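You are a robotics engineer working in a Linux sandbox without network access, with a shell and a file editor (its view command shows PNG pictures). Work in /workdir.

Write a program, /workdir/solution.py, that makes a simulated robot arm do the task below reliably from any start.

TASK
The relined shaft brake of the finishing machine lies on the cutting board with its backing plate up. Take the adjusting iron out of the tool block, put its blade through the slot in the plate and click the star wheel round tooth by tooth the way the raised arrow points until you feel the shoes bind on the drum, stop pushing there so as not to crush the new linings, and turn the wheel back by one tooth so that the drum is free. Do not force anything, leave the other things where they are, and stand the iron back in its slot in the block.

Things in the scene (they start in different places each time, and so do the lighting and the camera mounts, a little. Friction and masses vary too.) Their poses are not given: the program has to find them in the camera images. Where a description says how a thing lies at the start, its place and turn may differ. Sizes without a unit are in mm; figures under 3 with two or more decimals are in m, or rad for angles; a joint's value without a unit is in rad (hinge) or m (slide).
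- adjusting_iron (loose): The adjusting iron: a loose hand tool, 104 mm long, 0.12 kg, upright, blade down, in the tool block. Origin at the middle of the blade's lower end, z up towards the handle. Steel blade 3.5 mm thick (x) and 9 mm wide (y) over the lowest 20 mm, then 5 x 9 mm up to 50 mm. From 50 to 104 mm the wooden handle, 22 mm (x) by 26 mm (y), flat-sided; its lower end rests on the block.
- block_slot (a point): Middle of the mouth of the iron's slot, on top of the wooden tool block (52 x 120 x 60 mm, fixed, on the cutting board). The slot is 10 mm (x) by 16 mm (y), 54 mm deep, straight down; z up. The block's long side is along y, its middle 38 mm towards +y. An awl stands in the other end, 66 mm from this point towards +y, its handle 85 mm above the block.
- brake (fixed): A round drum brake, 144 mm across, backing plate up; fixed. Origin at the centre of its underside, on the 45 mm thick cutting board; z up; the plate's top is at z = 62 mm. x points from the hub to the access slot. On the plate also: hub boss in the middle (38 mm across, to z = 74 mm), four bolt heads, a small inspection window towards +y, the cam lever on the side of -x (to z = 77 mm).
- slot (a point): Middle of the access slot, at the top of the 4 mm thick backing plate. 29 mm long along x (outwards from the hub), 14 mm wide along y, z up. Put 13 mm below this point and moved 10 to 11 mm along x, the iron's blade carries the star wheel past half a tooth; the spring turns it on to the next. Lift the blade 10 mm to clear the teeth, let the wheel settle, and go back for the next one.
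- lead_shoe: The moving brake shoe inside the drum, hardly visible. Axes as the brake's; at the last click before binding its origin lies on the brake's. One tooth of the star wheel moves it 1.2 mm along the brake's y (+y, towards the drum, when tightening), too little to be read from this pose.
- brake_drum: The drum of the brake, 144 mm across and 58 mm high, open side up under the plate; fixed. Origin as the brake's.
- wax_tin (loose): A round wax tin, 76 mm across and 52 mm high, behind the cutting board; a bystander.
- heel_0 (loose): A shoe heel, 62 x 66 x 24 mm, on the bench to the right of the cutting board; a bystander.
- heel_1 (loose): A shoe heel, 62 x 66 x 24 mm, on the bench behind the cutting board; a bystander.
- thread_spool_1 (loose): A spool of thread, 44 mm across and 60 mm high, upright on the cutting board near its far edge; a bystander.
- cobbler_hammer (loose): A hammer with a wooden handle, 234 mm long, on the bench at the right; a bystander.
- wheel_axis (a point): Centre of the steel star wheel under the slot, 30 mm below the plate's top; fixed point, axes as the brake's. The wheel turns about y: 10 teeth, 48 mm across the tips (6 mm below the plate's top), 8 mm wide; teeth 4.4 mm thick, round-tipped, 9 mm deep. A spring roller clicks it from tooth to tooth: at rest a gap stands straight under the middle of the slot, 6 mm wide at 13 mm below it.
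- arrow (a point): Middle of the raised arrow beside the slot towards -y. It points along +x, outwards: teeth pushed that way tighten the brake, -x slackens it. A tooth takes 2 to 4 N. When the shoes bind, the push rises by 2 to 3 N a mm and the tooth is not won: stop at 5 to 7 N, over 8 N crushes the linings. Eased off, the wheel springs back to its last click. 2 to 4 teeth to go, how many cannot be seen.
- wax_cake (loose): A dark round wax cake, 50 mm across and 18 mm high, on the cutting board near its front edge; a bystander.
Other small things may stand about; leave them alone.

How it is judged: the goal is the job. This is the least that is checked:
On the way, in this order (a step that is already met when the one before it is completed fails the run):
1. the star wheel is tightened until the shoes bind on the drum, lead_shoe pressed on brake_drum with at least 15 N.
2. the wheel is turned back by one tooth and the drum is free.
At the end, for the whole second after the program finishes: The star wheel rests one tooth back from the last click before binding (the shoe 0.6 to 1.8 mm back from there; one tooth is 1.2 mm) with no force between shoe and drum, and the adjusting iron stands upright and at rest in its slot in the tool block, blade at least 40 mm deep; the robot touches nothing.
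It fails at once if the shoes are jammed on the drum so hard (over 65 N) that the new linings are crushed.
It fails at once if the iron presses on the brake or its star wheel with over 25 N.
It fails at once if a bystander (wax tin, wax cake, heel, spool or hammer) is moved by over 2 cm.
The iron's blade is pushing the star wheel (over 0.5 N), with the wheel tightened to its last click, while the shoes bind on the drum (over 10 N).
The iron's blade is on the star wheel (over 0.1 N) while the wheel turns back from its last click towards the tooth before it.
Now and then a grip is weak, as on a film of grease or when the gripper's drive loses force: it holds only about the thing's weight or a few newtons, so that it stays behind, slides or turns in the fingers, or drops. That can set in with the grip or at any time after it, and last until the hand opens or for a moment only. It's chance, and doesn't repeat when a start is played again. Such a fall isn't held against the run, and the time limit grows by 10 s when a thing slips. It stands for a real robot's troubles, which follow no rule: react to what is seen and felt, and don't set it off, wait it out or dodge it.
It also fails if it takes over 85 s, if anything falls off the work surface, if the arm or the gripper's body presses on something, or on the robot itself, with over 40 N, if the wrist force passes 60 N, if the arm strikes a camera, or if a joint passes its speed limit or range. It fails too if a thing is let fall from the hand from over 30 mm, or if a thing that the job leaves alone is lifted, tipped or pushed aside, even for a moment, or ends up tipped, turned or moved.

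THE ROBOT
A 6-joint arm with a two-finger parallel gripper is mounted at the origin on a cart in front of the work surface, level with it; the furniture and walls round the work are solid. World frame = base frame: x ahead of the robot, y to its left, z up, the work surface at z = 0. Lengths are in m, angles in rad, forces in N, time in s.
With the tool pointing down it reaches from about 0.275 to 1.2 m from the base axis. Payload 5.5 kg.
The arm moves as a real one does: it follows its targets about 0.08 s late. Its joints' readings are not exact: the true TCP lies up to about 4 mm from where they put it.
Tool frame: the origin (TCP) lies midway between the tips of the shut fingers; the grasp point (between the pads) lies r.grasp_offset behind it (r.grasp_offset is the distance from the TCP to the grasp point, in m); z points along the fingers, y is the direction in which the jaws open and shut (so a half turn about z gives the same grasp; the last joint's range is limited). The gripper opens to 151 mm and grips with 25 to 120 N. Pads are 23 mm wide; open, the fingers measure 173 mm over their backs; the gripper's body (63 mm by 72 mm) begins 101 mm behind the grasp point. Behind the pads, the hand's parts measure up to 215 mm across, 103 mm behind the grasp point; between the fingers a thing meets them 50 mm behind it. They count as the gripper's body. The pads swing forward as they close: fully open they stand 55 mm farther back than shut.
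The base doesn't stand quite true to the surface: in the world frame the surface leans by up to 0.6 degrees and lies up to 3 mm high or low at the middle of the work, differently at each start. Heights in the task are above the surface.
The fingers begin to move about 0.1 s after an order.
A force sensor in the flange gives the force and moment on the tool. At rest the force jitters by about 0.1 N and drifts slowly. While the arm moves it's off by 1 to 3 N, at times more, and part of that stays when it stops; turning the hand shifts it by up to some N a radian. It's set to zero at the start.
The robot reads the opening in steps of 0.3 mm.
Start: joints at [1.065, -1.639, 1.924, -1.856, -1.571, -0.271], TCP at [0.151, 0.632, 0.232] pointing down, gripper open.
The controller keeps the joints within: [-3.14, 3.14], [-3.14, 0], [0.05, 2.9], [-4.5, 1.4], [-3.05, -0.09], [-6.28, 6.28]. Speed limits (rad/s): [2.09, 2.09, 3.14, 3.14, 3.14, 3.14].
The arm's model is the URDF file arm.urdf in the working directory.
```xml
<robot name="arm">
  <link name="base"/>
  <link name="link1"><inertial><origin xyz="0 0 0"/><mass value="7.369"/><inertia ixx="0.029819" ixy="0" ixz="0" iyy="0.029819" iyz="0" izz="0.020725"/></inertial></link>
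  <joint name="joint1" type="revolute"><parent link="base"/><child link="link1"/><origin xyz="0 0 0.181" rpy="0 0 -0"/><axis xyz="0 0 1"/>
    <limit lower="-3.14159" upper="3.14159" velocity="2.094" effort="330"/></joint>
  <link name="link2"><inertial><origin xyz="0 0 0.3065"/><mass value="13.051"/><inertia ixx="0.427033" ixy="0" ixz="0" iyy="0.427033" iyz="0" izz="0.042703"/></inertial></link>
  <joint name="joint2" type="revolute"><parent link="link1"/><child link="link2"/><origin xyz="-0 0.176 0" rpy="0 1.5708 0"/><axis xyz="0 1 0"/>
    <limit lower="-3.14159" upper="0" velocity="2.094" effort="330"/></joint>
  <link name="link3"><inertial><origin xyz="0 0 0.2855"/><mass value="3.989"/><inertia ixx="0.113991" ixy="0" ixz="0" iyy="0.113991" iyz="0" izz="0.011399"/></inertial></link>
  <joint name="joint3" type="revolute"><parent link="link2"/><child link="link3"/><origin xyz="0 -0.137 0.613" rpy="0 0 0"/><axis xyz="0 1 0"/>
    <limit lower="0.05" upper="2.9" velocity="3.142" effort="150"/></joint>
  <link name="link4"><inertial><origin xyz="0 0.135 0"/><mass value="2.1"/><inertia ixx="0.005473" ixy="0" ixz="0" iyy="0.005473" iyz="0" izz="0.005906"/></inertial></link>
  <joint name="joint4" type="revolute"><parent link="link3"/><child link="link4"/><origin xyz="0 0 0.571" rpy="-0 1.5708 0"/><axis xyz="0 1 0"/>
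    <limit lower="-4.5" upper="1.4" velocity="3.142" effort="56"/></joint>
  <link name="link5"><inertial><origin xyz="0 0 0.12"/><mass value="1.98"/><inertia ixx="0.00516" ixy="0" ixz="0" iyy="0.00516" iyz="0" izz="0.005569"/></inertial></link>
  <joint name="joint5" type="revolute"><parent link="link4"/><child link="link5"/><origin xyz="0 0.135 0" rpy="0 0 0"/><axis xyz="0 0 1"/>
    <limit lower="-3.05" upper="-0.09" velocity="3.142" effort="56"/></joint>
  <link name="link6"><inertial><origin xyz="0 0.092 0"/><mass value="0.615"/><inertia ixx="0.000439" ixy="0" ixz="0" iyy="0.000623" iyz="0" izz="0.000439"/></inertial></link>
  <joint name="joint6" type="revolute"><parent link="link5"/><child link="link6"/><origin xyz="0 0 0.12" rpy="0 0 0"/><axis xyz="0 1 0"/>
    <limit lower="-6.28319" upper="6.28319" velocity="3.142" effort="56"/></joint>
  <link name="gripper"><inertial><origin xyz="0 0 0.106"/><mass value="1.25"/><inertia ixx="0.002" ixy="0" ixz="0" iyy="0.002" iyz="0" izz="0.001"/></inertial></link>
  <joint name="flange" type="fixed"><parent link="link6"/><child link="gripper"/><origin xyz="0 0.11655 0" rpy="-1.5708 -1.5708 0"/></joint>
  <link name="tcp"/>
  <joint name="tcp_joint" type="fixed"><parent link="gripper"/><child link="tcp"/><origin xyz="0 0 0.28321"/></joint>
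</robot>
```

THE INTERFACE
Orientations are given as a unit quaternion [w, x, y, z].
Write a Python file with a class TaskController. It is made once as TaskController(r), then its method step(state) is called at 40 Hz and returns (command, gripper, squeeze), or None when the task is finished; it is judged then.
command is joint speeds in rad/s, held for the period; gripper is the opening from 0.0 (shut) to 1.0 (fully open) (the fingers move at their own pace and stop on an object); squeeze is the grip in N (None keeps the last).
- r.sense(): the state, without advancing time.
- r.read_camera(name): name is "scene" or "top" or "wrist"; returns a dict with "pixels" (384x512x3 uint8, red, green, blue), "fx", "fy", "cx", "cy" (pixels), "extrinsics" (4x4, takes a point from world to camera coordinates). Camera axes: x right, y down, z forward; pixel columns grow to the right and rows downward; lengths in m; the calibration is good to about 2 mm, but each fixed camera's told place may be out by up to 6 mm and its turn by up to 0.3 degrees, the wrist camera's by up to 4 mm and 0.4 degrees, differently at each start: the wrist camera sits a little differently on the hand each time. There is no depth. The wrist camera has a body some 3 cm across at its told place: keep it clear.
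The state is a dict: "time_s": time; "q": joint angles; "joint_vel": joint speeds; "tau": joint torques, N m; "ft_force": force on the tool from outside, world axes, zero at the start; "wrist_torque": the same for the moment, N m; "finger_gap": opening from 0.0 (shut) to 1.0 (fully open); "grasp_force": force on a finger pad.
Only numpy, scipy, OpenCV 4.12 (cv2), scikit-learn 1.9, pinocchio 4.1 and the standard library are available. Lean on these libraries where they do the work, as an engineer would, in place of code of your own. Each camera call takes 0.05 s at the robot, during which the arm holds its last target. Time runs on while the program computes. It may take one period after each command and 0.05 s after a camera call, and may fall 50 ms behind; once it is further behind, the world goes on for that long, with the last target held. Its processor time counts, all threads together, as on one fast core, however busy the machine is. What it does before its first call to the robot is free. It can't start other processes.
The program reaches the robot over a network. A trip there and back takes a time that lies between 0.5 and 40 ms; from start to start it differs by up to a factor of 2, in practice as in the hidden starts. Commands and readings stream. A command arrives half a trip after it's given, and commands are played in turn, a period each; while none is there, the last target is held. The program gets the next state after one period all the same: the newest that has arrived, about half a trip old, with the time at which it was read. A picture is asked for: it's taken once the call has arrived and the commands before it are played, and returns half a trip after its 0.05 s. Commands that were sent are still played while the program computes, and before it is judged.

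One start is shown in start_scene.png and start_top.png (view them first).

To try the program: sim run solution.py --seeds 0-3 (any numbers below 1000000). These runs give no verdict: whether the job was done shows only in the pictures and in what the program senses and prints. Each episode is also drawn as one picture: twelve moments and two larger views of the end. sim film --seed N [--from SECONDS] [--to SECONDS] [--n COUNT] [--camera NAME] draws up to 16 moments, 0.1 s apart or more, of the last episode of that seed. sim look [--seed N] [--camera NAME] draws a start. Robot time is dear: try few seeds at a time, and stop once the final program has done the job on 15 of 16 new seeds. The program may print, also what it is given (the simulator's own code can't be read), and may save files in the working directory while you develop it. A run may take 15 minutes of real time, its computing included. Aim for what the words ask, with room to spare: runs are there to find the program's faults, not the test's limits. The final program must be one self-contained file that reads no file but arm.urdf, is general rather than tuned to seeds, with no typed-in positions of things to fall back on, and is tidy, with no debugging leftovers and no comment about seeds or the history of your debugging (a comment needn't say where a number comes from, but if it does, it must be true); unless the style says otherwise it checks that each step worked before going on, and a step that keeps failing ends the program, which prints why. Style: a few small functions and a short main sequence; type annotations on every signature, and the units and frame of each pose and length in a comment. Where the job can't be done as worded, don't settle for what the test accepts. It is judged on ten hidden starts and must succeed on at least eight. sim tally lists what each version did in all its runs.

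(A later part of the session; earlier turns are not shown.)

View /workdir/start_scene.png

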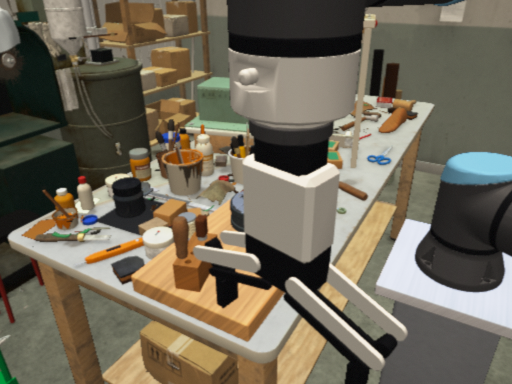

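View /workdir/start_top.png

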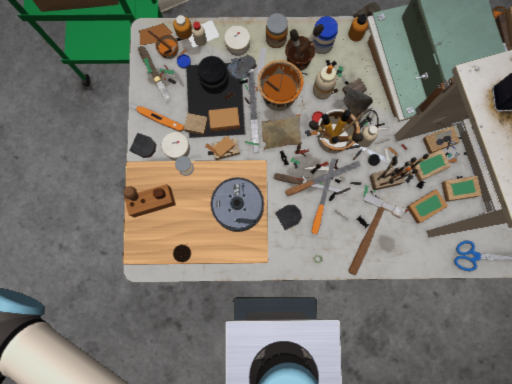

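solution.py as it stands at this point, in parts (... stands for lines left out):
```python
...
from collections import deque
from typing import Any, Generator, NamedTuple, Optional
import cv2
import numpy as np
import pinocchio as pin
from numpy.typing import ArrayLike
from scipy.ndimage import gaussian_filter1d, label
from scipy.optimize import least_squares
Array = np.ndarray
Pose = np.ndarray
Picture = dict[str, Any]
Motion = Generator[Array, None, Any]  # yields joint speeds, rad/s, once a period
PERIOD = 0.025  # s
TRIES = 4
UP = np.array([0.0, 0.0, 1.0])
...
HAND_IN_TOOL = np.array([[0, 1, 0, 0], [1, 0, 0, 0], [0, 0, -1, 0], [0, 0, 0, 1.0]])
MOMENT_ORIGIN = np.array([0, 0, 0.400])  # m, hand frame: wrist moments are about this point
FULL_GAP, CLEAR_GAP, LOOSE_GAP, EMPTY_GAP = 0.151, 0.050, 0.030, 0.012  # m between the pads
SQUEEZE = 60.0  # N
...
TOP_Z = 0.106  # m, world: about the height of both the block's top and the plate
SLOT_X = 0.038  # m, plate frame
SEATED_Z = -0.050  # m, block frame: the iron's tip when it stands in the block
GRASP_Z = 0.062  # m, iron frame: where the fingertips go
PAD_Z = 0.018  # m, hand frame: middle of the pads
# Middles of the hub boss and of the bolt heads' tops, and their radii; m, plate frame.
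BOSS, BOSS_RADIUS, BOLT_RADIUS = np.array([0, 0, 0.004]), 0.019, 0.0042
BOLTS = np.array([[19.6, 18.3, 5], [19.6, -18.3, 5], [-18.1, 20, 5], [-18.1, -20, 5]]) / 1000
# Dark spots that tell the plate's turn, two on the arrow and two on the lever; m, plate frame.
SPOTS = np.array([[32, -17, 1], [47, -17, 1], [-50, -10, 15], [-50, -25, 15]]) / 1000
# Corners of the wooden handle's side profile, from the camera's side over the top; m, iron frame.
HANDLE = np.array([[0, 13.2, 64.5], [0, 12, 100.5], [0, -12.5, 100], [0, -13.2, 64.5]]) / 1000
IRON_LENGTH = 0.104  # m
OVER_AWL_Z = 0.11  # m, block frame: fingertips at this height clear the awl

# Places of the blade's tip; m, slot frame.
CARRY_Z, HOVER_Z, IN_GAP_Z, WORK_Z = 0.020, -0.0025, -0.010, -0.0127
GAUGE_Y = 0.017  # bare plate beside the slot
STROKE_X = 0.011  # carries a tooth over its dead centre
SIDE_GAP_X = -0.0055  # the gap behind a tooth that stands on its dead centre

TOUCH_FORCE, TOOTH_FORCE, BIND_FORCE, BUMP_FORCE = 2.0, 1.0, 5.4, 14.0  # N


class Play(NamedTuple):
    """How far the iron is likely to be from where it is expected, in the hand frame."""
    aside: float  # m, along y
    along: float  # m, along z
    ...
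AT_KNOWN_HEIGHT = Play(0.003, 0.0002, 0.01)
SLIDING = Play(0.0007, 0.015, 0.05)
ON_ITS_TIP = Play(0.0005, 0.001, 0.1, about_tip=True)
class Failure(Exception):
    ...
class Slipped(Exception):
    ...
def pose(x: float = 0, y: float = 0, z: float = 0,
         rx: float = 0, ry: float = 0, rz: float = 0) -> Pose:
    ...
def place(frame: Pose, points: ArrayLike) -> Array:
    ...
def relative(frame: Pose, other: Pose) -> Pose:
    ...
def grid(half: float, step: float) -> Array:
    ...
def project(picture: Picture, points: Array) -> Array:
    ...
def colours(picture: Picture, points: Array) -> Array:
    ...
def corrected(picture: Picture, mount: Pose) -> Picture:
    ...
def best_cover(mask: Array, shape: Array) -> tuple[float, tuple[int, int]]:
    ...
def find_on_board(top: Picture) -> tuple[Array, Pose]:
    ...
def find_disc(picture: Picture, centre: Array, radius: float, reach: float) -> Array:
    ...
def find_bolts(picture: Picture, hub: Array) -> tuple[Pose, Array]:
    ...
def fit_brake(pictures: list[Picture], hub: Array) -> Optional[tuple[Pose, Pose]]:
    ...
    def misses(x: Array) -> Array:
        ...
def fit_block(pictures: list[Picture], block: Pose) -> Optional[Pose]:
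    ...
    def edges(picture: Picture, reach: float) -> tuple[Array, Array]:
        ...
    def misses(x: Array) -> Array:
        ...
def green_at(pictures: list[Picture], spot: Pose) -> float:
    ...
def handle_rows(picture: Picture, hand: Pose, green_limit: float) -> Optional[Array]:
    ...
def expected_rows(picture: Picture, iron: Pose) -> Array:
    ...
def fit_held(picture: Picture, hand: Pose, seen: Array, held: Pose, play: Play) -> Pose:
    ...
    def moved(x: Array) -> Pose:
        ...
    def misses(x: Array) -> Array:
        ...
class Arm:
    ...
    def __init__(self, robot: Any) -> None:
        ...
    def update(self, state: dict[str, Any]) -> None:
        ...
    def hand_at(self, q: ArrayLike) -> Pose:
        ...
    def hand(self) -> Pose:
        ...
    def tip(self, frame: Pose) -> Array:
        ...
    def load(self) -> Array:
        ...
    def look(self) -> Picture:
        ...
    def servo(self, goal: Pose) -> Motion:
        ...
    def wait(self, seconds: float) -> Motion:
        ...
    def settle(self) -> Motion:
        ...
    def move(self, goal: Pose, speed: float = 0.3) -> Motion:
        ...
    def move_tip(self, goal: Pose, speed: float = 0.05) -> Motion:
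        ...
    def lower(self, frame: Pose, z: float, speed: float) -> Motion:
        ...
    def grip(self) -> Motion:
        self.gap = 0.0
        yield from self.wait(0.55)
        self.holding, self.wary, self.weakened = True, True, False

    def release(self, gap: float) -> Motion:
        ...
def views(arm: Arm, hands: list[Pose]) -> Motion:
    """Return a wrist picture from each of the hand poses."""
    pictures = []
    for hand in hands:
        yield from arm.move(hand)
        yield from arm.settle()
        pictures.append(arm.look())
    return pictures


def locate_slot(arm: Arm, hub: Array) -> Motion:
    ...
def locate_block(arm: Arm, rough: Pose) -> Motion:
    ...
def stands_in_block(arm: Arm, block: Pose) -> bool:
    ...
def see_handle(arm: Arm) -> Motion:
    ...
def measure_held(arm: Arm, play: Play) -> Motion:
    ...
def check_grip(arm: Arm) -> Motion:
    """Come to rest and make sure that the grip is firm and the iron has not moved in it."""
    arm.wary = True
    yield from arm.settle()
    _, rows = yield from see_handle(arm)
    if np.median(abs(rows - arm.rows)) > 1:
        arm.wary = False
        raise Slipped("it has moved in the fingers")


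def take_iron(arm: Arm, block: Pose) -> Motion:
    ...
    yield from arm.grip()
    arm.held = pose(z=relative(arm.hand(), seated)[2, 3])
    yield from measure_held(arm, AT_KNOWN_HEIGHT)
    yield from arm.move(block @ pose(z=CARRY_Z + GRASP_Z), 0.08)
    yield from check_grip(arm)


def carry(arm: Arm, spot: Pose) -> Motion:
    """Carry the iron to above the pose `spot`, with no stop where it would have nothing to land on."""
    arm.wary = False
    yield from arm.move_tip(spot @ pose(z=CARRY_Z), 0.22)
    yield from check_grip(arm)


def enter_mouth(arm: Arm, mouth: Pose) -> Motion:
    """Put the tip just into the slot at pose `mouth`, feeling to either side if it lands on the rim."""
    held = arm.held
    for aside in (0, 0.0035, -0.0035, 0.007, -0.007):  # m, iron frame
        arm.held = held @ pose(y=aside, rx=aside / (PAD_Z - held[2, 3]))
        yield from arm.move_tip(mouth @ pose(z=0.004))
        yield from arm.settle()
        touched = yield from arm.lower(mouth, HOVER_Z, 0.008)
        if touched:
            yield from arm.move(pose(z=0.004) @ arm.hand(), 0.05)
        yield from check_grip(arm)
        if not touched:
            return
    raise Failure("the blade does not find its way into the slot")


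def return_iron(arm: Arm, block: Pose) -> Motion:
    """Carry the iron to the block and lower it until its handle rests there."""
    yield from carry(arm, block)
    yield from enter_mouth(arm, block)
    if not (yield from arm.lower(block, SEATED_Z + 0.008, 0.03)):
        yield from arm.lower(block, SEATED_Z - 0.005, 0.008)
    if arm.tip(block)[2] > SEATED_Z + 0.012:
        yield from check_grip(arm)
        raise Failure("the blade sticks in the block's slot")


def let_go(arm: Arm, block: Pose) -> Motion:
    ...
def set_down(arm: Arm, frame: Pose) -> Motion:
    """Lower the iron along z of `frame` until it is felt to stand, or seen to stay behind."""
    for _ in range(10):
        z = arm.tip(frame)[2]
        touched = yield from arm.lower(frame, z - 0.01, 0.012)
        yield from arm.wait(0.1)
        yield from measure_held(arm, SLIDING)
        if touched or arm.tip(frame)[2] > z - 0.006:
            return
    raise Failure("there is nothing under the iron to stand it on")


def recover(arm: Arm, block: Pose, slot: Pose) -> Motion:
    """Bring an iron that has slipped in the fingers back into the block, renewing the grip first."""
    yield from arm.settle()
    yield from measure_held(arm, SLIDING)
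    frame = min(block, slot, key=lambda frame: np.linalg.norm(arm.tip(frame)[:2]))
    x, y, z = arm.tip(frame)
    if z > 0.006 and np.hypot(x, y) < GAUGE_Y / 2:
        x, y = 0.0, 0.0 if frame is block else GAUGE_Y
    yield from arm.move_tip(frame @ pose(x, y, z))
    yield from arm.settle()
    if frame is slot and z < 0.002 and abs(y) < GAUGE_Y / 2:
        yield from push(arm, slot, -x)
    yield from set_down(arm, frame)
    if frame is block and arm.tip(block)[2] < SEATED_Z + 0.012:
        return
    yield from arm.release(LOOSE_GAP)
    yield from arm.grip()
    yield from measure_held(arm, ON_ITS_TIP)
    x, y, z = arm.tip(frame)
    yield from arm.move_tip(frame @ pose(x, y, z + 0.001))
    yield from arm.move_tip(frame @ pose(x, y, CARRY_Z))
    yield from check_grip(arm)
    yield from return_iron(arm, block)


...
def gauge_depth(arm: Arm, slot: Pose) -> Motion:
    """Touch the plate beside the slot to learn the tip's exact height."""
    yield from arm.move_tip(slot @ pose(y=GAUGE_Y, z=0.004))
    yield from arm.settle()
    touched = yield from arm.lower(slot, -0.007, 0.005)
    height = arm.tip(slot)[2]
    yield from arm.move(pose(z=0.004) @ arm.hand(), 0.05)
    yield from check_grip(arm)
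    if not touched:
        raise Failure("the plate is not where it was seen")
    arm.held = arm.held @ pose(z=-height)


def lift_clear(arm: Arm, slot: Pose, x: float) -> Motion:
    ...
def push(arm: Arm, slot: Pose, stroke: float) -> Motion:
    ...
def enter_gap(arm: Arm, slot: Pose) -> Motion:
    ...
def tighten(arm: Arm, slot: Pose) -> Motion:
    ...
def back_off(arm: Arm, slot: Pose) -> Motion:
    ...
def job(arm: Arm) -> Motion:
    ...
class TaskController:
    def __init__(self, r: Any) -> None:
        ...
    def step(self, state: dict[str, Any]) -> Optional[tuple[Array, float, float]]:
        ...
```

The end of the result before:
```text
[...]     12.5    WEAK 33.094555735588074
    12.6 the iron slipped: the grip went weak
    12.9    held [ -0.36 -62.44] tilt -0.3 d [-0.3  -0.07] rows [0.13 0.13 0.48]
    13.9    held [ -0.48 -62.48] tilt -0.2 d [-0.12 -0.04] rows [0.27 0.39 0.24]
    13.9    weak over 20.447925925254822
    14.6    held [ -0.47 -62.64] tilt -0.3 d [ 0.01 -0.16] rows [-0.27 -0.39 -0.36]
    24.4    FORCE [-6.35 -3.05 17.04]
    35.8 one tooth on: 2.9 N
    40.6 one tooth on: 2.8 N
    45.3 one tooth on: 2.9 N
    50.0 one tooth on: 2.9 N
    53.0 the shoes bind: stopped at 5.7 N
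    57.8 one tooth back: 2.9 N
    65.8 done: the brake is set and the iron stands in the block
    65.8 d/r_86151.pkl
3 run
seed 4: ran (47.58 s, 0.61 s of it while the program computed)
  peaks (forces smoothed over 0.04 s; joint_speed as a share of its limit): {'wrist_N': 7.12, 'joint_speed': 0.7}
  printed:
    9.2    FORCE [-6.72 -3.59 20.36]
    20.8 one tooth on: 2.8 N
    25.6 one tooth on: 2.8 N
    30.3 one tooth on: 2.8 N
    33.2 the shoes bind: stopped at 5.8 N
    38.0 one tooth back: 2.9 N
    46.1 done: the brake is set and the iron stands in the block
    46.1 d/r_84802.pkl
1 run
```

```bash
cd /workdir; cat > e.py <<'E'
exec(open('ed1.py').read())
rep('''        self.gap = 0.0
        yield from self.wait(0.55)
''','''        """Shut the fingers on the handle, meeting it gently."""
        yield from self.release(LOOSE_GAP)
        for self.gap in np.linspace(0.026, 0.019, 6):
            yield from self.wait(PERIOD)
        self.gap = 0.0
        yield from self.wait(0.35)
''')
rep('''        for self.gap in np.linspace(0.026, 0.019, 6):
''','''        for gap in np.linspace(0.026, 0.019, 6):
            self.gap = gap
''')
open('solution.py','w').write(s)
E
python3 e.py
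cat > inj.sh <<'E'
# usage: inj.sh name seed func nth delay duration hide
cat solution.py dbg_tail.py > inj_$1.py; cat >> inj_$1.py <<F
_f=$3
def $3(*a):
    _X['n']=_X.get('n',0)+1
    if _X['n']==$4:_X['t0']=_A[0].state['time_s']+$5;_X['left']=round($6/PERIOD)
    return (yield from _f(*a))
def inject(s,st,o):
    if st['time_s']>=_X.get('t0',1e9) and _X['left']>0:
        if 'on' not in _X:_X['on']=1;print('   INJECT $1')
        _X['left']-=1
        if o[1]>.17:_X['left']=0;return o
        return o[0],.0222/FULL_GAP,o[2]
    return o
_u=Arm.update
if $7:Arm.update=lambda s,st:_u(s,dict(st,grasp_force=60))
F
sim run inj_$1.py --seeds $2 | grep -v "^1 run" > inj_$1.log
E
bash inj.sh A 5 take_iron 1 2.3 0.8 0; bash inj.sh B 7 carry 1 0.3 0.1 0; bash inj.sh C 8 push 1 1.0 20 0;  bash inj.sh D 4 lift_clear 1 0.3 20 1; cat inj_[A-D].log
```

```text
seed 5: ran (48.27 s, 0.65 s of it while the program computed)
  peaks (forces smoothed over 0.04 s; joint_speed as a share of its limit): {'wrist_N': 12.31, 'joint_speed': 0.69}
  printed:
    10.1    INJECT A
    10.2    WEAK 8.568177223205566
    10.2 the iron slipped: the grip went weak
    10.5    held [ -0.18 -67.81] tilt -0.1 d [-0.21 -5.44] rows [-1.74 -2.46 -3.25]
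    11.0    weak over 52.16190218925476
    11.1    FORCE [-5.64 -2.67 20.79]
    11.2    held [ -0.73 -68.83] tilt -0.4 d [-0.55 -1.02] rows [-0.14 -0.52 -0.49]
    26.1 one tooth on: 2.8 N
    30.9 one tooth on: 2.9 N
    33.9 the shoes bind: stopped at 5.7 N
    38.6 one tooth back: 3.0 N
    46.7 done: the brake is set and the iron stands in the block
    46.7 d/r_82678.pkl
seed 5 drawn, picture: /workdir/pics/film_25_5.png
seed 7: ran (57.53 s, 0.57 s of it while the program computed)
  peaks (forces smoothed over 0.04 s; joint_speed as a share of its limit): {'wrist_N': 7.86, 'joint_speed': 0.7}
  printed:
    11.1    INJECT B
    11.2    WEAK 8.545908629894257
    11.4    weak over 62.075464725494385
    11.8 the iron slipped: the grip went weak
    12.1    held [  7.83 -86.67] tilt 3.6 d [  7.23 -24.3 ] rows [-11.61 -12.11 -15.33]
    12.8    held [  7.34 -86.1 ] tilt 3.2 d [-0.49  0.56] rows [ 0.27 -0.   -0.  ]
    13.6    held [  7.47 -86.08] tilt 3.0 d [0.13 0.02] rows [-0.55 -0.53 -0.62]
    24.0    held [  1.26 -62.35] tilt -0.1 d [ 1.26 -0.01] rows [11.09 11.74 15.23]
    35.3 one tooth on: 2.8 N
    40.0 one tooth on: 2.9 N
    43.0 the shoes bind: stopped at 5.7 N
    47.8 one tooth back: 2.9 N
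    56.0 done: the brake is set and the iron stands in the block
    56.0 d/r_56881.pkl
seed 7 drawn, picture: /workdir/pics/film_26_7.png
seed 8: ran (65.37 s, 0.57 s of it while the program computed)
  peaks (forces smoothed over 0.04 s; joint_speed as a share of its limit): {'wrist_N': 6.0, 'joint_speed': 0.7}
  printed:
    18.3    INJECT C
    18.4    WEAK 8.520074933767319
    18.4 the iron slipped: the grip went weak
    18.7    held [ -1.08 -60.88] tilt -1.1 d [-0.99  0.14] rows [ 0.4  -0.    0.71]
    20.9    held [ -1.64 -61.16] tilt -1.6 d [-0.55 -0.28] rows [-0.   -0.39 -0.48]
    20.9    weak over 0.007893066213000566
    21.6    held [ -1.59 -61.22] tilt -1.9 d [ 0.05 -0.06] rows [-0.66 -1.03 -0.95]
    43.4 one tooth on: 2.8 N
    48.1 one tooth on: 2.8 N
    51.1 the shoes bind: stopped at 5.7 N
    55.9 one tooth back: 2.9 N
    63.8 done: the brake is set and the iron stands in the block
    63.8 d/r_76352.pkl
seed 8 drawn, picture: /workdir/pics/film_27_8.png
seed 4: ran (37.58 s, 0.57 s of it while the program computed)
  peaks (forces smoothed over 0.04 s; joint_speed as a share of its limit): {'wrist_N': 7.3, 'joint_speed': 0.7}
  printed:
    19.7    INJECT D
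    19.8    WEAK 8.65176111459732
    20.1 the iron slipped: it has moved in the fingers
    20.5    held [ -1.67 -79.32] tilt -1.3 d [ -2.12 -17.87] rows [-4.96 -7.92 -9.93]
    24.1    held [ -1.77 -80.31] tilt -1.2 d [-0.09 -0.98] rows [-0.13 -0.13 -0.25]
    24.1    weak over 7.192978262901306
    24.8    held [ -1.68 -80.57] tilt 0.0 d [ 0.09 -0.27] rows [1.48 2.87 2.2 ]
    36.1 stopped: the blade does not find its way into the slot
    36.1 d/r_84802.pkl
seed 4 drawn, picture: /workdir/pics/film_28_4.png
```

```bash
cd /workdir; cat > t10.py <<'E'
from solution import *
import pickle,sys
np.set_printoptions(precision=1,suppress=True,linewidth=170)
P,L,X=pickle.load(open(f'd/r_{sys.argv[1]}.pkl','rb'));a,b=map(float,sys.argv[2:4])
for e in L[::int(sys.argv[4])]:
    if a<e['time_s']<b:
        t=min((relative(X[k],e['hand']@e['held'])[:3,3]*1e3 for k in('slot','block')),key=lambda t:np.hypot(*t[:2]))
        print('%.2f'%e['time_s'],t,e['load'],round(e['grasp_force']),round(e['finger_gap']*151,1))
I=[cv2.putText(cv2.resize(c['pixels'][150:260,210:280,::-1],None,fx=4,fy=4,interpolation=cv2.INTER_CUBIC),'%.1f'%c['t'],(5,20),0,.7,(0,0,255),2) for c in P if a<c['t']<b and c['tag']=='wrist'][:18]
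while len(I)%6:I.append(I[0]*0)
cv2.imwrite('m.png',np.vstack([np.hstack(I[i:i+6]) for i in range(0,len(I),6)]))
E
python3 t10.py 84802 19.4 37 7
```

View /workdir/m.png

```text
19.55 [ 10.9  -0.  -12.6] [-0.   0.  -1.4] 60 20.2
19.73 [10.8 -0.  -7.2] [-0.   0.1 -1.1] 60 20.2
19.90 [11.1  0.  -2.6] [-0.   0.   0.9] 0 22.1
20.07 [11.   0.  -2.5] [0.  0.1 0.7] 0 22.1
20.30 [11.  -0.  -2.5] [-0.  -0.   0.2] 0 22.1
20.48 [11.   0.  -2.5] [-0.  -0.   0.2] 0 22.1
20.70 [ 11.   -1.9 -20.4] [-0.  -0.4 -0.3] 0 22.1
20.88 [ 11.   -2.1 -20.4] [-0.  -0.1 -0.4] 0 22.1
21.05 [ 10.9  -2.1 -20.4] [ 0.1 -0.   0.1] 0 22.1
21.23 [  9.8  -2.1 -20.3] [ 0.2 -0.   0.6] 0 22.1
21.40 [  8.8  -2.1 -20.2] [ 1.8 -0.2  0.3] 4 22.4
21.57 [  8.   -2.1 -20. ] [ 3.  -0.3  0.7] 6 22.4
21.75 [  7.4  -2.1 -19.9] [ 3.2 -0.3  2. ] 6 22.4
21.93 [  6.8  -2.1 -19.8] [ 3.5 -0.4  2.6] 7 22.4
22.10 [  6.4  -2.1 -19.7] [ 4.  -0.5  3. ] 7 22.4
22.27 [  6.   -2.1 -19.7] [ 4.3 -0.5  3.1] 8 22.4
22.45 [  5.7  -2.1 -19.6] [ 4.5 -0.5  3.4] 9 22.4
22.62 [  5.4  -2.1 -19.6] [ 4.7 -0.6  3.9] 9 22.4
22.80 [  5.2  -2.1 -19.5] [ 4.9 -0.6  4.3] 9 22.4
22.98 [  5.   -2.1 -19.5] [ 5.  -0.6  4.1] 10 22.4
23.15 [  4.9  -2.1 -19.4] [ 5.1 -0.6  4.6] 10 22.4
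23.32 [  4.7  -2.1 -19.4] [ 5.2 -0.7  4.7] 10 22.4
23.50 [  4.6  -2.1 -19.4] [ 5.2 -0.7  5.2] 10 22.4
23.68 [  4.6  -2.1 -19.4] [ 5.3 -0.7  4.8] 10 22.4
23.85 [  4.5  -2.1 -19.4] [ 5.3 -0.7  5.3] 10 22.4
24.02 [  5.   -2.1 -19.1] [ 3.5 -0.5  2.9] 8 22.4
24.25 [  5.   -2.2 -20. ] [-0.2 -0.   1.1] 0 24.8
24.43 [  4.5  -2.2 -20.3] [-0.  -0.   0.4] 0 25.1
24.60 [  5.3  -2.2 -19.8] [ 2.8 -0.5  2.5] 61 19.3
24.77 [  5.3  -2.1 -20.1] [ 2.9 -0.6  2.5] 61 19.3
25.00 [  5.4  -2.2 -19.2] [ 1.3  0.2 -0.9] 61 19.3
25.18 [  5.3  -2.1 -17. ] [ 1.8 -0.1 -2.4] 61 19.3
25.35 [ 5.  -2.1 -6.2] [-0.1  0.1 -2.5] 61 19.3
25.52 [ 5.2 -2.1  9.1] [-0.   0.2 -1.5] 61 19.3
25.70 [ 5.3 -2.1 18.6] [ 0.1  0.2 -1.2] 61 19.3
25.88 [ 5.2 -2.1 19.9] [ 0.   0.1 -1.3] 61 19.3
26.05 [ 5.1 -2.1 19.9] [ 0.  -0.  -0.1] 61 19.3
26.27 [ 3.9  0.8 19.8] [ 0.2 -0.8 -0.6] 61 19.3
26.45 [-8.5 29.9 19.4] [ 0.3 -0.9  0.1] 61 19.3
26.62 [-33.8  88.7  18.7] [ 0.  -0.1  0.6] 61 19.3
26.80 [  8.8 -32.9  20.4] [-0.2  0.9 -0.6] 61 19.3
26.98 [ 0.6 -2.9 20. ] [-0.2  0.7  0.4] 61 19.3
27.15 [-0.2  0.  19.8] [ 0.1 -0.1  0.4] 61 19.3
27.38 [-0.1 -0.  19.8] [ 0. -0. -0.] 61 19.3
27.56 [ 0.2  0.1 14.9] [0.  0.  1.4] 61 19.3
27.73 [-0.5 -0.2  4.1] [-0.1 -0.  -1.5] 61 19.3
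27.91 [-0.2 -0.1  3.8] [-0.   0.  -0.2] 61 19.3
28.08 [-0.1 -0.   3.6] [ 0.   0.  -0.1] 61 19.3
28.26 [-0.1 -0.   2.3] [ 0.   0.  -0.2] 61 19.3
28.43 [-0.1 -0.   0.9] [ 0.  -0.   0.6] 61 19.3
28.61 [-0.1 -0.  -0.5] [-0.  -0.   0.6] 61 19.3
28.78 [-0.4 -0.1  0.8] [-0.1 -0.1 -1.2] 61 19.3
28.96 [-0.1 -0.   3.2] [-0.1  0.  -0.1] 61 19.3
29.18 [-0.2  3.4  3.1] [ 0.  -0.1  0.1] 61 19.3
29.36 [-0.1  0.3  3.8] [0.  0.5 0. ] 61 19.3
29.53 [-0.2  0.   3.8] [-0.   0.3 -0.1] 61 19.3
29.71 [-0.1 -0.   3.6] [ 0.1 -0.   0. ] 61 19.3
29.88 [-0.1 -0.   2.3] [ 0.  -0.   0.3] 61 19.3
30.06 [-0.1 -0.   0.9] [0.  0.  0.2] 61 19.3
30.23 [-0.1 -0.  -0.5] [-0.1 -0.   0.9] 61 19.3
30.41 [-0.3 -0.1  0.5] [-0.  -0.1 -1.6] 61 19.3
30.58 [-0.  -0.   3.2] [ 0.   0.  -0.2] 61 19.3
30.81 [-0.2 -7.   3.4] [-0.   0.   0.1] 61 19.3
30.98 [-0.3 -2.5  3.5] [ 0.  -0.5 -0.3] 61 19.3
31.16 [-0.1 -0.3  3.9] [ 0.  -0.7 -0.2] 61 19.3
31.33 [-0.1 -0.1  3.9] [ 0.  -0.   0.1] 61 19.3
31.51 [-0.1 -0.   2.9] [ 0.  -0.   0.5] 61 19.3
31.68 [-0.1 -0.   1.5] [-0.  -0.   0.8] 61 19.3
31.86 [-0.1 -0.   0.1] [-0.  -0.   0.5] 61 19.3
32.03 [-0. -0. -1.] [-0.8 -0.3  4.8] 62 19.3
32.21 [-0.1 -0.   2.6] [ 0.  -0.   1.1] 61 19.3
32.38 [-0.2 -0.1  2.9] [-0.   0.  -0.3] 61 19.3
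32.61 [-0.3  9.2  3.1] [ 0.1 -0.5  0.1] 61 19.3
32.78 [-0.1  1.   3.8] [0.1 1.4 1.4] 61 19.3
32.96 [-0.2  0.1  3.8] [0.  0.9 0.7] 61 19.3
33.13 [-0.1 -0.   3.7] [ 0.  -0.   0.1] 61 19.3
33.31 [-0.1 -0.   2.5] [ 0.  -0.   0.2] 61 19.3
33.48 [-0.1 -0.   1.1] [ 0.   0.  -0.1] 61 19.3
33.66 [-0.1 -0.  -0.3] [0.  0.  0.5] 61 19.3
33.83 [-0.1 -0.  -0.6] [-0.  -0.   2.2] 61 19.3
34.01 [0.  0.  2.9] [0.1 0.1 0.5] 61 19.3
34.18 [-0.1 -0.   3. ] [ 0.1 -0.  -0. ] 61 19.3
34.41 [ -0.2 -12.    3.8] [-0.   0.5 -0.4] 61 19.3
34.58 [-0.3 -1.7  3.7] [-0.  -1.6  0.3] 61 19.3
34.76 [-0.1 -0.3  3.9] [ 0.  -1.1 -0.4] 61 19.3
34.93 [-0.1 -0.1  3.8] [ 0.  -0.   0.2] 61 19.3
35.11 [-0.1 -0.   2.7] [ 0.  -0.1  0.3] 61 19.3
35.28 [-0.1 -0.   1.3] [ 0.  -0.1  0.7] 61 19.3
35.46 [-0.2 -0.  -0.1] [ 0.1 -0.   0.6] 61 19.3
35.63 [-0.1 -0.  -1.4] [-0.7 -0.2  3.4] 62 19.3
35.81 [-0.3 -0.1  0.9] [-0.   0.  -0.1] 61 19.3
35.98 [-0.1 -0.   2.4] [ 0.  -0.   0.3] 61 19.3
```

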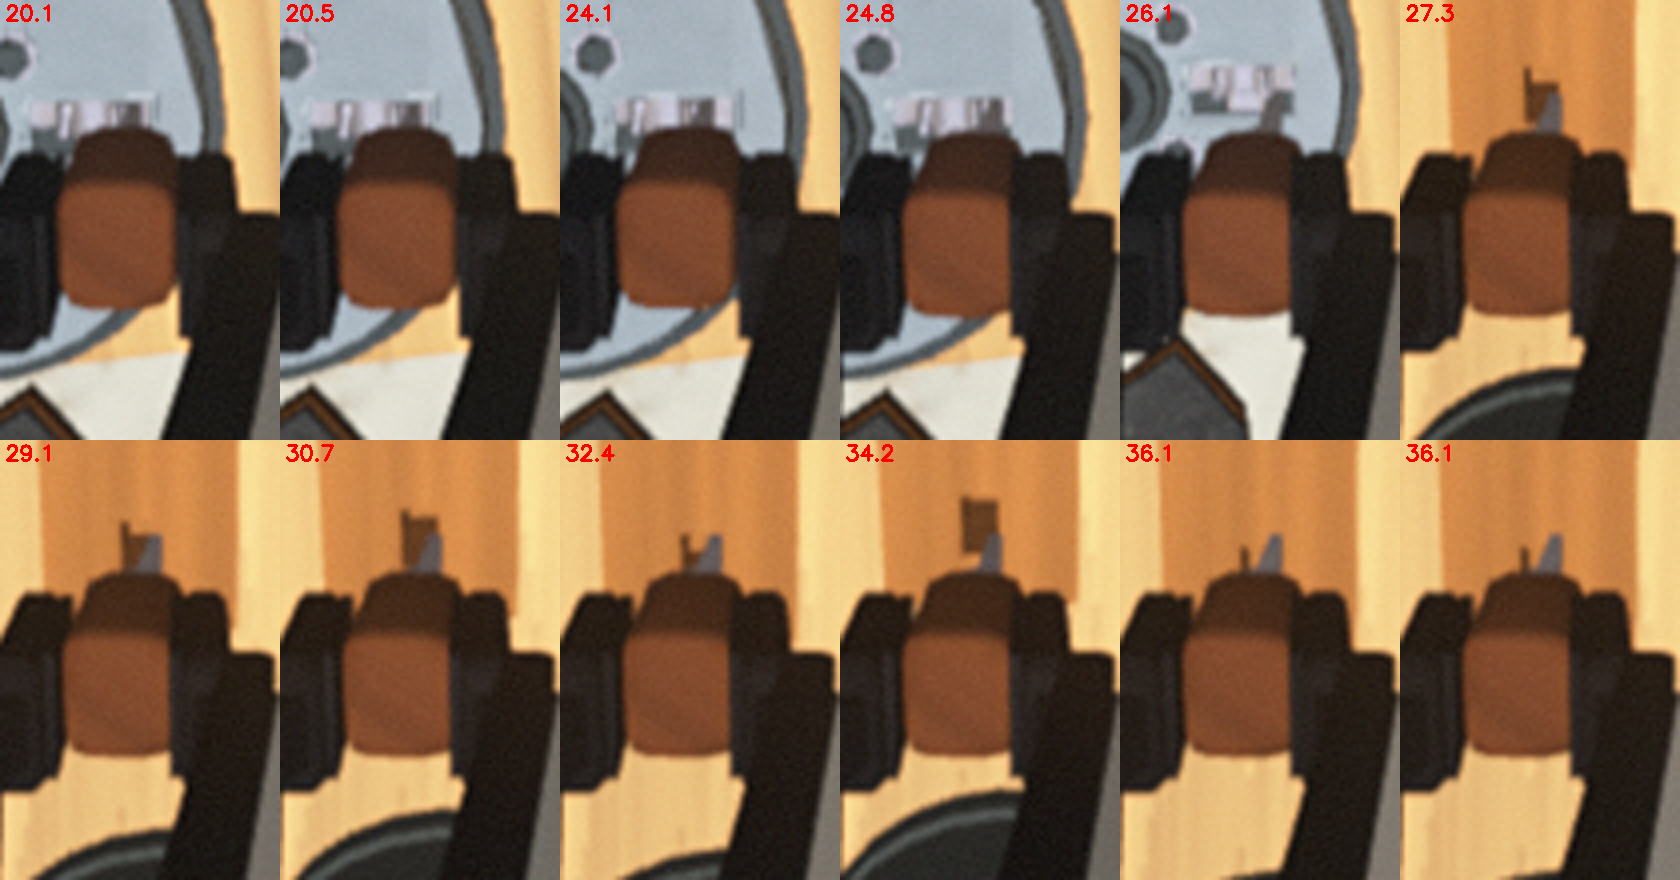

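```bash
cd /workdir; cat > e.py <<'E'
exec(open('ed1.py').read())
rep('''    for aside in (0, 0.0035, -0.0035, 0.007, -0.007):  # m, iron frame
        arm.held = held @ pose(y=aside, rx=aside / (PAD_Z - held[2, 3]))
''','''    for x, y in TIP_ERRORS:
        arm.held = held @ pose(x, y, rx=y / length, ry=-x / length)
''')
rep('''    held = arm.held
''','''    held, length = arm.held, PAD_Z - arm.held[2, 3]  # length in m, from the pads to the tip
''')
rep('''IRON_LENGTH = 0.104  # m
''','''IRON_LENGTH = 0.104  # m
# Where the tip may really be when it misses a slot; x and y, m, iron frame.
TIP_ERRORS = np.array([[0, 0], [0, 4], [0, -4], [3.5, 0], [-3.5, 0], [0, 8], [0, -8]]) / 1000
''')
rep('feeling to either side if','feeling about if')
rep('''    yield from arm.settle()
    yield from measure_held(arm, SLIDING)
    frame = min(block, slot, key=lambda frame: np.linalg.norm(arm.tip(frame)[:2]))
''','''    yield from arm.wait(0.25)
    yield from measure_held(arm, SLIDING)
    frame = min(block, slot, key=lambda frame: np.linalg.norm(arm.tip(frame)[:2]))
    x, y, z = arm.tip(frame)  # m, in the nearer of the two frames
    if frame is slot and z < HOVER_Z and -np.sign(x) * arm.load() @ slot[:3, 0] > TOOTH_FORCE / 3:
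        yield from push(arm, slot, -x)  # a tooth presses on the blade: ease it back
''')
rep('''    if frame is slot and z < 0.002 and abs(y) < GAUGE_Y / 2:
        yield from push(arm, slot, -x)
''','')
open('solution.py','w').write(s)
E
python3 e.py
bash inj.sh D 4 lift_clear 1 0.3 20 1; bash inj.sh E 10 back_off 1 1.3 20 0; bash inj.sh F 11 carry 1 0.35 20 0;  bash inj.sh G 12 return_iron 1 0.9 0.5 1; bash inj.sh H 13 back_off 1 5.1 20 1; cat inj_[D-H].log
```

```text
seed 4: ran (65.94 s, 0.59 s of it while the program computed)
  peaks (forces smoothed over 0.04 s; joint_speed as a share of its limit): {'wrist_N': 6.0, 'joint_speed': 0.7}
  printed:
    19.8    INJECT D
    19.9    WEAK 8.651767373085022
    20.2 the iron slipped: it has moved in the fingers
    20.6    held [ -1.53 -78.54] tilt -1.2 d [ -1.55 -17.42] rows [-5.09 -7.65 -9.68]
    21.2    held [ -1.69 -78.45] tilt -1.3 d [-0.16  0.1 ] rows [0.13 0.13 0.24]
    21.2    weak over 0.322357420809567
    21.9    held [ -1.64 -78.7 ] tilt -0.4 d [ 0.05 -0.25] rows [1.08 2.09 1.34]
    43.9 one tooth on: 2.8 N
    48.6 one tooth on: 2.8 N
    51.6 the shoes bind: stopped at 5.8 N
    56.4 one tooth back: 2.8 N
    64.4 done: the brake is set and the iron stands in the block
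    64.4 d/r_84802.pkl
seed 4 drawn, picture: /workdir/pics/film_29_4.png
seed 10: ran (81.22 s, 0.65 s of it while the program computed)
  peaks (forces smoothed over 0.04 s; joint_speed as a share of its limit): {'wrist_N': 6.21, 'joint_speed': 0.69}
  printed:
    21.2 one tooth on: 2.9 N
    25.9 one tooth on: 2.8 N
    30.7 one tooth on: 2.8 N
    35.5 one tooth on: 2.8 N
    38.4 the shoes bind: stopped at 5.7 N
    39.7    INJECT E
    39.8    WEAK 8.783328831195831
    39.9 the iron slipped: the grip went weak
    40.1    held [ -0.17 -63.6 ] tilt -0.0 d [-0.58 -2.14] rows [ 0.   -0.51 -0.83]
    40.8    held [ -0.36 -68.22] tilt 0.0 d [-0.18 -4.62] rows [-1.46 -2.05 -2.74]
    40.8    weak over 3.9390408620238304
    41.5    held [ -0.41 -68.41] tilt -0.5 d [-0.06 -0.19] rows [-0.67 -1.28 -1.2 ]
    63.7 one tooth on: 2.9 N
    66.7 the shoes bind: stopped at 5.7 N
    71.4 one tooth back: 2.9 N
    79.6 done: the brake is set and the iron stands in the block
    79.6 d/r_68810.pkl
seed 10 drawn, picture: /workdir/pics/film_30_10.png
seed 11: ran (14.07 s, 0.54 s of it while the program computed)
  peaks (forces smoothed over 0.04 s; joint_speed as a share of its limit): {'wrist_N': 5.51, 'joint_speed': 0.7}
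  printed:
    11.2    INJECT F
    11.3    WEAK 8.56022983789444
    11.8 the iron slipped: the grip went weak
    12.6 stopped: the iron's handle is not to be seen between the fingers
    12.6 d/r_72599.pkl
seed 11 drawn, picture: /workdir/pics/film_31_11.png
seed 12: ran (38.68 s, 0.56 s of it while the program computed)
  peaks (forces smoothed over 0.04 s; joint_speed as a share of its limit): {'wrist_N': 6.05, 'joint_speed': 0.7}
  printed:
    20.9 one tooth on: 2.8 N
    25.6 one tooth on: 2.7 N
    28.6 the shoes bind: stopped at 5.7 N
    33.4 one tooth back: 2.9 N
    35.2    INJECT G
    35.4    WEAK 8.76822978258133
    35.6 the iron slipped: it has moved in the fingers
    35.9    held [  -4.19 -133.7 ] tilt -2.0 d [ -3.83 -72.17] rows [-18.3  -25.52 -33.44]
    36.0 the iron slipped: it has left the fingers
    36.0    weak over 0.0
    37.2 done: the brake is set and the iron stands in the block
    37.2 d/r_56941.pkl
seed 12 drawn, picture: /workdir/pics/film_32_12.png
seed 13: ran (47.33 s, 0.63 s of it while the program computed)
  peaks (forces smoothed over 0.04 s; joint_speed as a share of its limit): {'wrist_N': 7.53, 'joint_speed': 0.7}
  printed:
    20.9 one tooth on: 2.8 N
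    25.6 one tooth on: 2.8 N
    28.6 the shoes bind: stopped at 5.7 N
    33.4 one tooth back: 2.9 N
    33.7    INJECT H
    33.8    WEAK 8.77302199602127
    34.4 the iron slipped: it has moved in the fingers
    34.6    held [  -1.39 -101.39] tilt -0.6 d [ -1.39 -39.16] rows [-11.89 -17.01 -21.18]
    36.2    held [ -1.56 -94.18] tilt -0.8 d [-0.17  7.21] rows [1.91 2.26 3.87]
    36.2    weak over 0.0014301902774604969
    36.9    held [ -1.53 -94.11] tilt -1.1 d [0.03 0.07] rows [-0.41 -0.53 -0.87]
    45.8 done: the brake is set and the iron stands in the block
    45.8 d/r_94503.pkl
seed 13 drawn, picture: /workdir/pics/film_33_13.png
```

View /workdir/pics/film_31_11.png

View /workdir/pics/film_33_13.png

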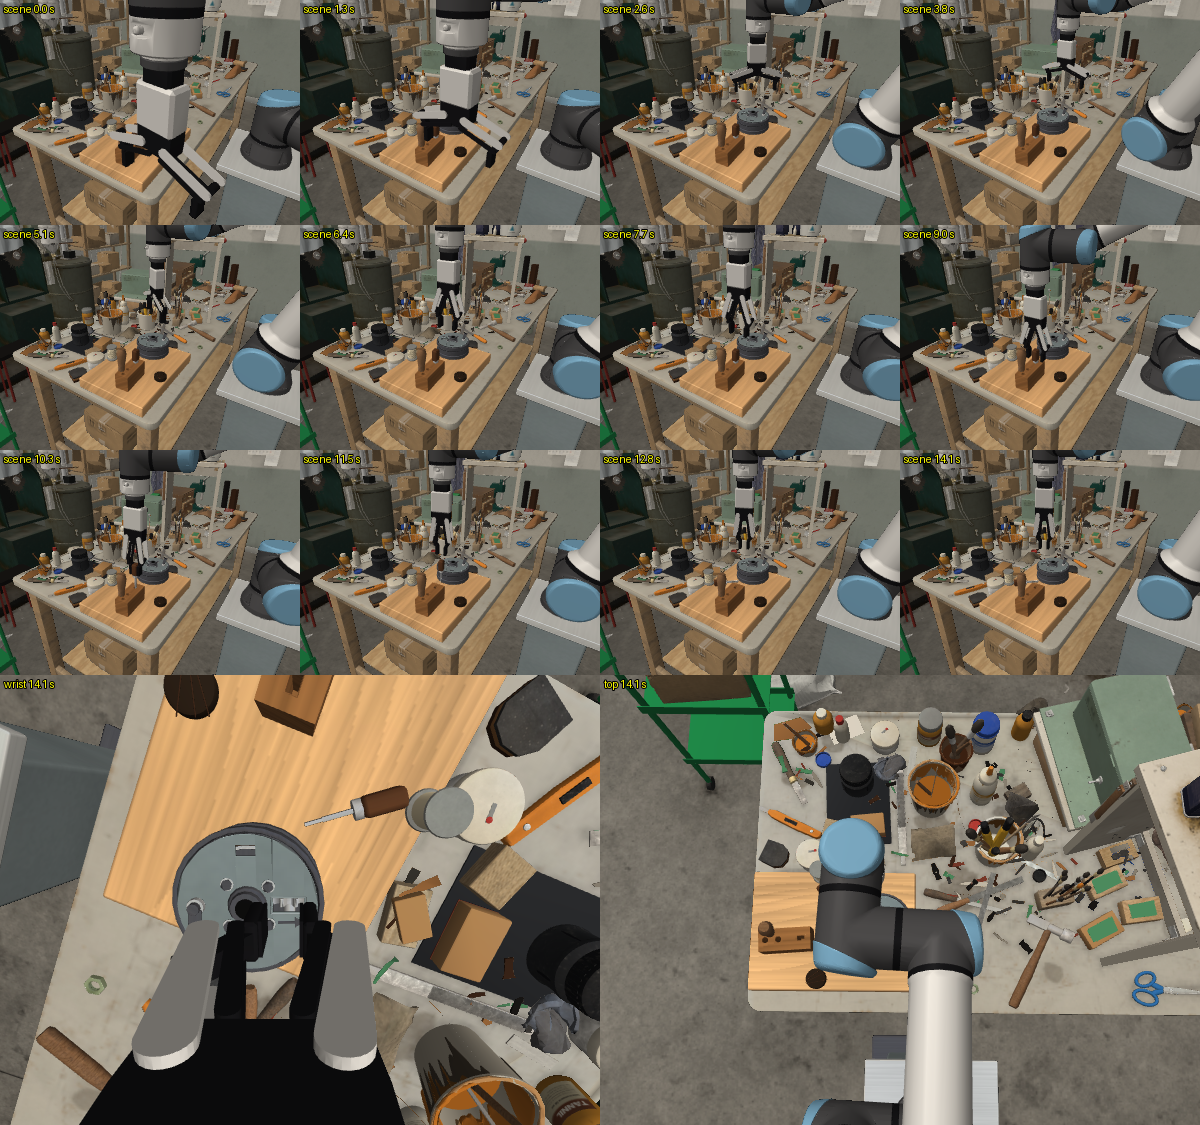

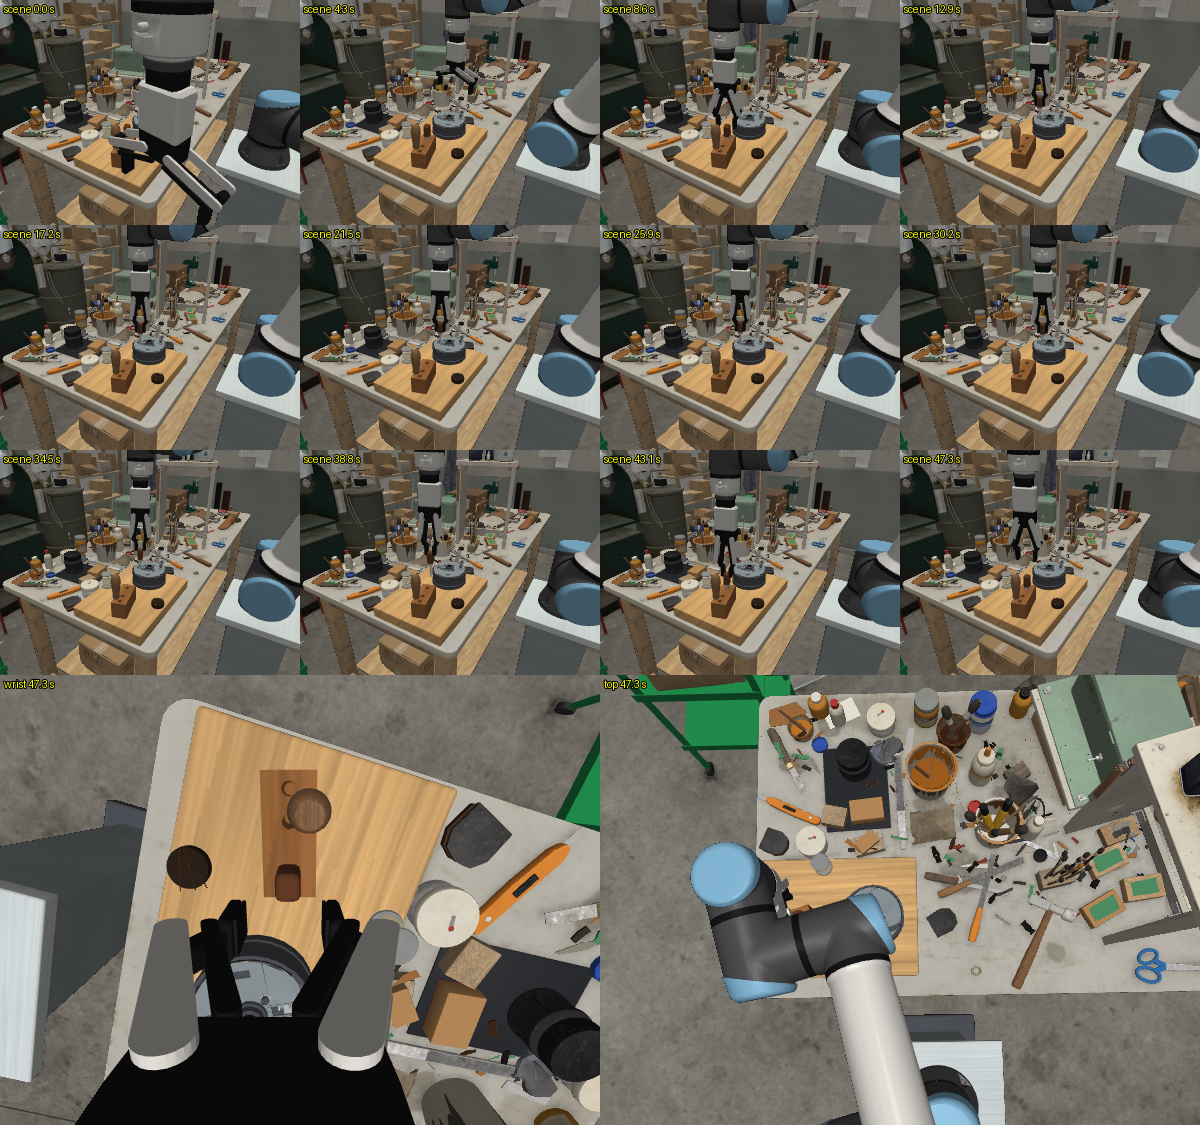

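```bash
cd /workdir; cat > t11.py <<'E'
from solution import *
import pickle,glob
for f in sorted(glob.glob('d/r_*')):
    P,L,X=pickle.load(open(f,'rb'));F=np.array([e['load'][2] for e in L]);o=[]
    for k,lo,hi in(('slot',-12,2),('block',-42,-3)):
        t=np.array([relative(X[k],e['hand']@e['held'])[:3,3]*1e3 for e in L]);v=np.r_[0,np.diff(t[:,2])]
        m=(abs(t[:,:2]).max(1)<1)&(t[:,2]>lo)&(t[:,2]<hi)&(v<-.05)
        if m.any():o.append('%s n%d sd %.2f max %.2f'%(k,m.sum(),F[m].std(),F[m].max()))
    print(f,*o)
E
python3 t11.py
cat > e.py <<'E'
exec(open('ed1.py').read())
rep('2.0, 1.0, 5.4, 14.0','2.8, 1.0, 5.4, 14.0')
rep('''    if not (yield from arm.lower(block, SEATED_Z + 0.008, 0.03)):
        yield from arm.lower(block, SEATED_Z - 0.005, 0.008)
''','''    yield from arm.lower(block, SEATED_Z + 0.008, 0.03)
    yield from arm.lower(block, SEATED_Z - 0.005, 0.008)
''')
rep('arm.lower(frame, z - 0.01, 0.012)','arm.lower(frame, max(z - 0.01, SEATED_Z - 0.003), 0.012)')
rep('''def carry(''','''def lift_out(arm: Arm, spot: Pose) -> Motion:
    """Raise the tip to the carrying height over the pose `spot`, seeing that the iron comes along."""
    for z in (CARRY_Z / 4, CARRY_Z):
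        yield from arm.move_tip(spot @ pose(z=z))
        yield from check_grip(arm)


def carry(''')
rep('''    yield from arm.move_tip(frame @ pose(x, y, CARRY_Z))
    yield from check_grip(arm)
''','''    yield from lift_out(arm, frame @ pose(x, y))
''')
rep('''    if z > 0.006 and np.hypot(x, y) < GAUGE_Y / 2:
        x, y = 0.0, 0.0 if frame is block else GAUGE_Y
''','''    if z > 0.006 and np.hypot(x, y) < GAUGE_Y / 2:  # in the air over a slot: aim at a sure footing
        x, y = (0.0, 0.0) if frame is block else (0.0, GAUGE_Y)
''')
between('def job(','class TaskController','''def adjust_brake(arm: Arm, block: Pose, slot: Pose) -> Motion:
    """Fetch the iron and set the wheel; return whether it rests one tooth back from binding."""
    yield from take_iron(arm, block)
    yield from carry(arm, slot @ pose(y=GAUGE_Y))
    yield from gauge_depth(arm, slot)
    yield from enter_mouth(arm, slot)
    yield from tighten(arm, slot)
    return (yield from back_off(arm, slot))


def job(arm: Arm) -> Motion:
    """The main sequence. After a slip the iron goes back to the block to be taken afresh."""
    hub, block = find_on_board(arm.robot.read_camera("top"))
    slot = yield from locate_slot(arm, hub)
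    block = yield from locate_block(arm, block)
    adjusted = slipped = False
    for _ in range(2 * TRIES):
        try:
            if not slipped:
                adjusted = yield from adjust_brake(arm, block, slot)
                yield from lift_out(arm, slot)
                yield from return_iron(arm, block)
            elif arm.holding:
                yield from recover(arm, block, slot)
            yield from let_go(arm, block)
        except Slipped as how:
            print(f"the iron slipped: {how}")
            slipped = True
            continue
        if adjusted:
            print("done: the brake is set and the iron stands in the block")
            return
        slipped = False
    raise Failure("the iron keeps slipping or the wheel does not click back")


''')
open('solution.py','w').write(s)
E
python3 e.py
cat solution.py dbg_tail.py > twice.py; cat >> twice.py <<'E'
_ab=adjust_brake
def adjust_brake(*a):
    ok=yield from _ab(*a);_X['k']=_X.get('k',0)+1
    return ok and _X['k']>1
E
sim run twice.py --seeds 12
```

```text
d/r_54958.pkl slot n249 sd 0.43 max 1.40 block n48 sd 0.50 max 1.53
d/r_56881.pkl slot n209 sd 0.41 max 1.21 block n113 sd 0.44 max 0.81
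d/r_56941.pkl slot n208 sd 0.42 max 1.45 block n1 sd 0.00 max -1.14
d/r_68810.pkl slot n425 sd 0.35 max 1.35 block n124 sd 0.44 max 1.28
d/r_72599.pkl
d/r_76352.pkl slot n280 sd 0.28 max 1.12 block n109 sd 0.42 max 0.97
d/r_79770.pkl slot n271 sd 0.27 max 0.95 block n51 sd 0.41 max 1.47
d/r_81740.pkl slot n295 sd 0.32 max 0.97 block n48 sd 0.26 max 0.96
d/r_82678.pkl slot n208 sd 0.29 max 0.95 block n79 sd 0.46 max 1.57
d/r_84802.pkl slot n279 sd 0.33 max 1.18 block n109 sd 0.45 max 0.73
d/r_86151.pkl slot n302 sd 0.38 max 1.14 block n134 sd 0.47 max 1.94
d/r_86394.pkl slot n293 sd 0.32 max 1.29 block n53 sd 0.38 max 1.06
d/r_90911.pkl slot n219 sd 0.56 max 6.06 block n55 sd 0.32 max 0.92
d/r_94503.pkl slot n207 sd 0.30 max 1.09 block n57 sd 0.33 max 0.81
seed 12: ran (73.05 s, 0.6 s of it while the program computed)
  peaks (forces smoothed over 0.04 s; joint_speed as a share of its limit): {'wrist_N': 6.1, 'joint_speed': 0.7}
  printed:
    20.9 one tooth on: 2.8 N
    25.6 one tooth on: 2.8 N
    28.6 the shoes bind: stopped at 5.7 N
    33.4 one tooth back: 2.9 N
    55.3 one tooth on: 2.8 N
    58.3 the shoes bind: stopped at 5.8 N
    63.0 one tooth back: 2.9 N
    71.5 done: the brake is set and the iron stands in the block
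    71.5 d/r_56941.pkl
seed 12 drawn, picture: /workdir/pics/film_34_12.png
1 run
```

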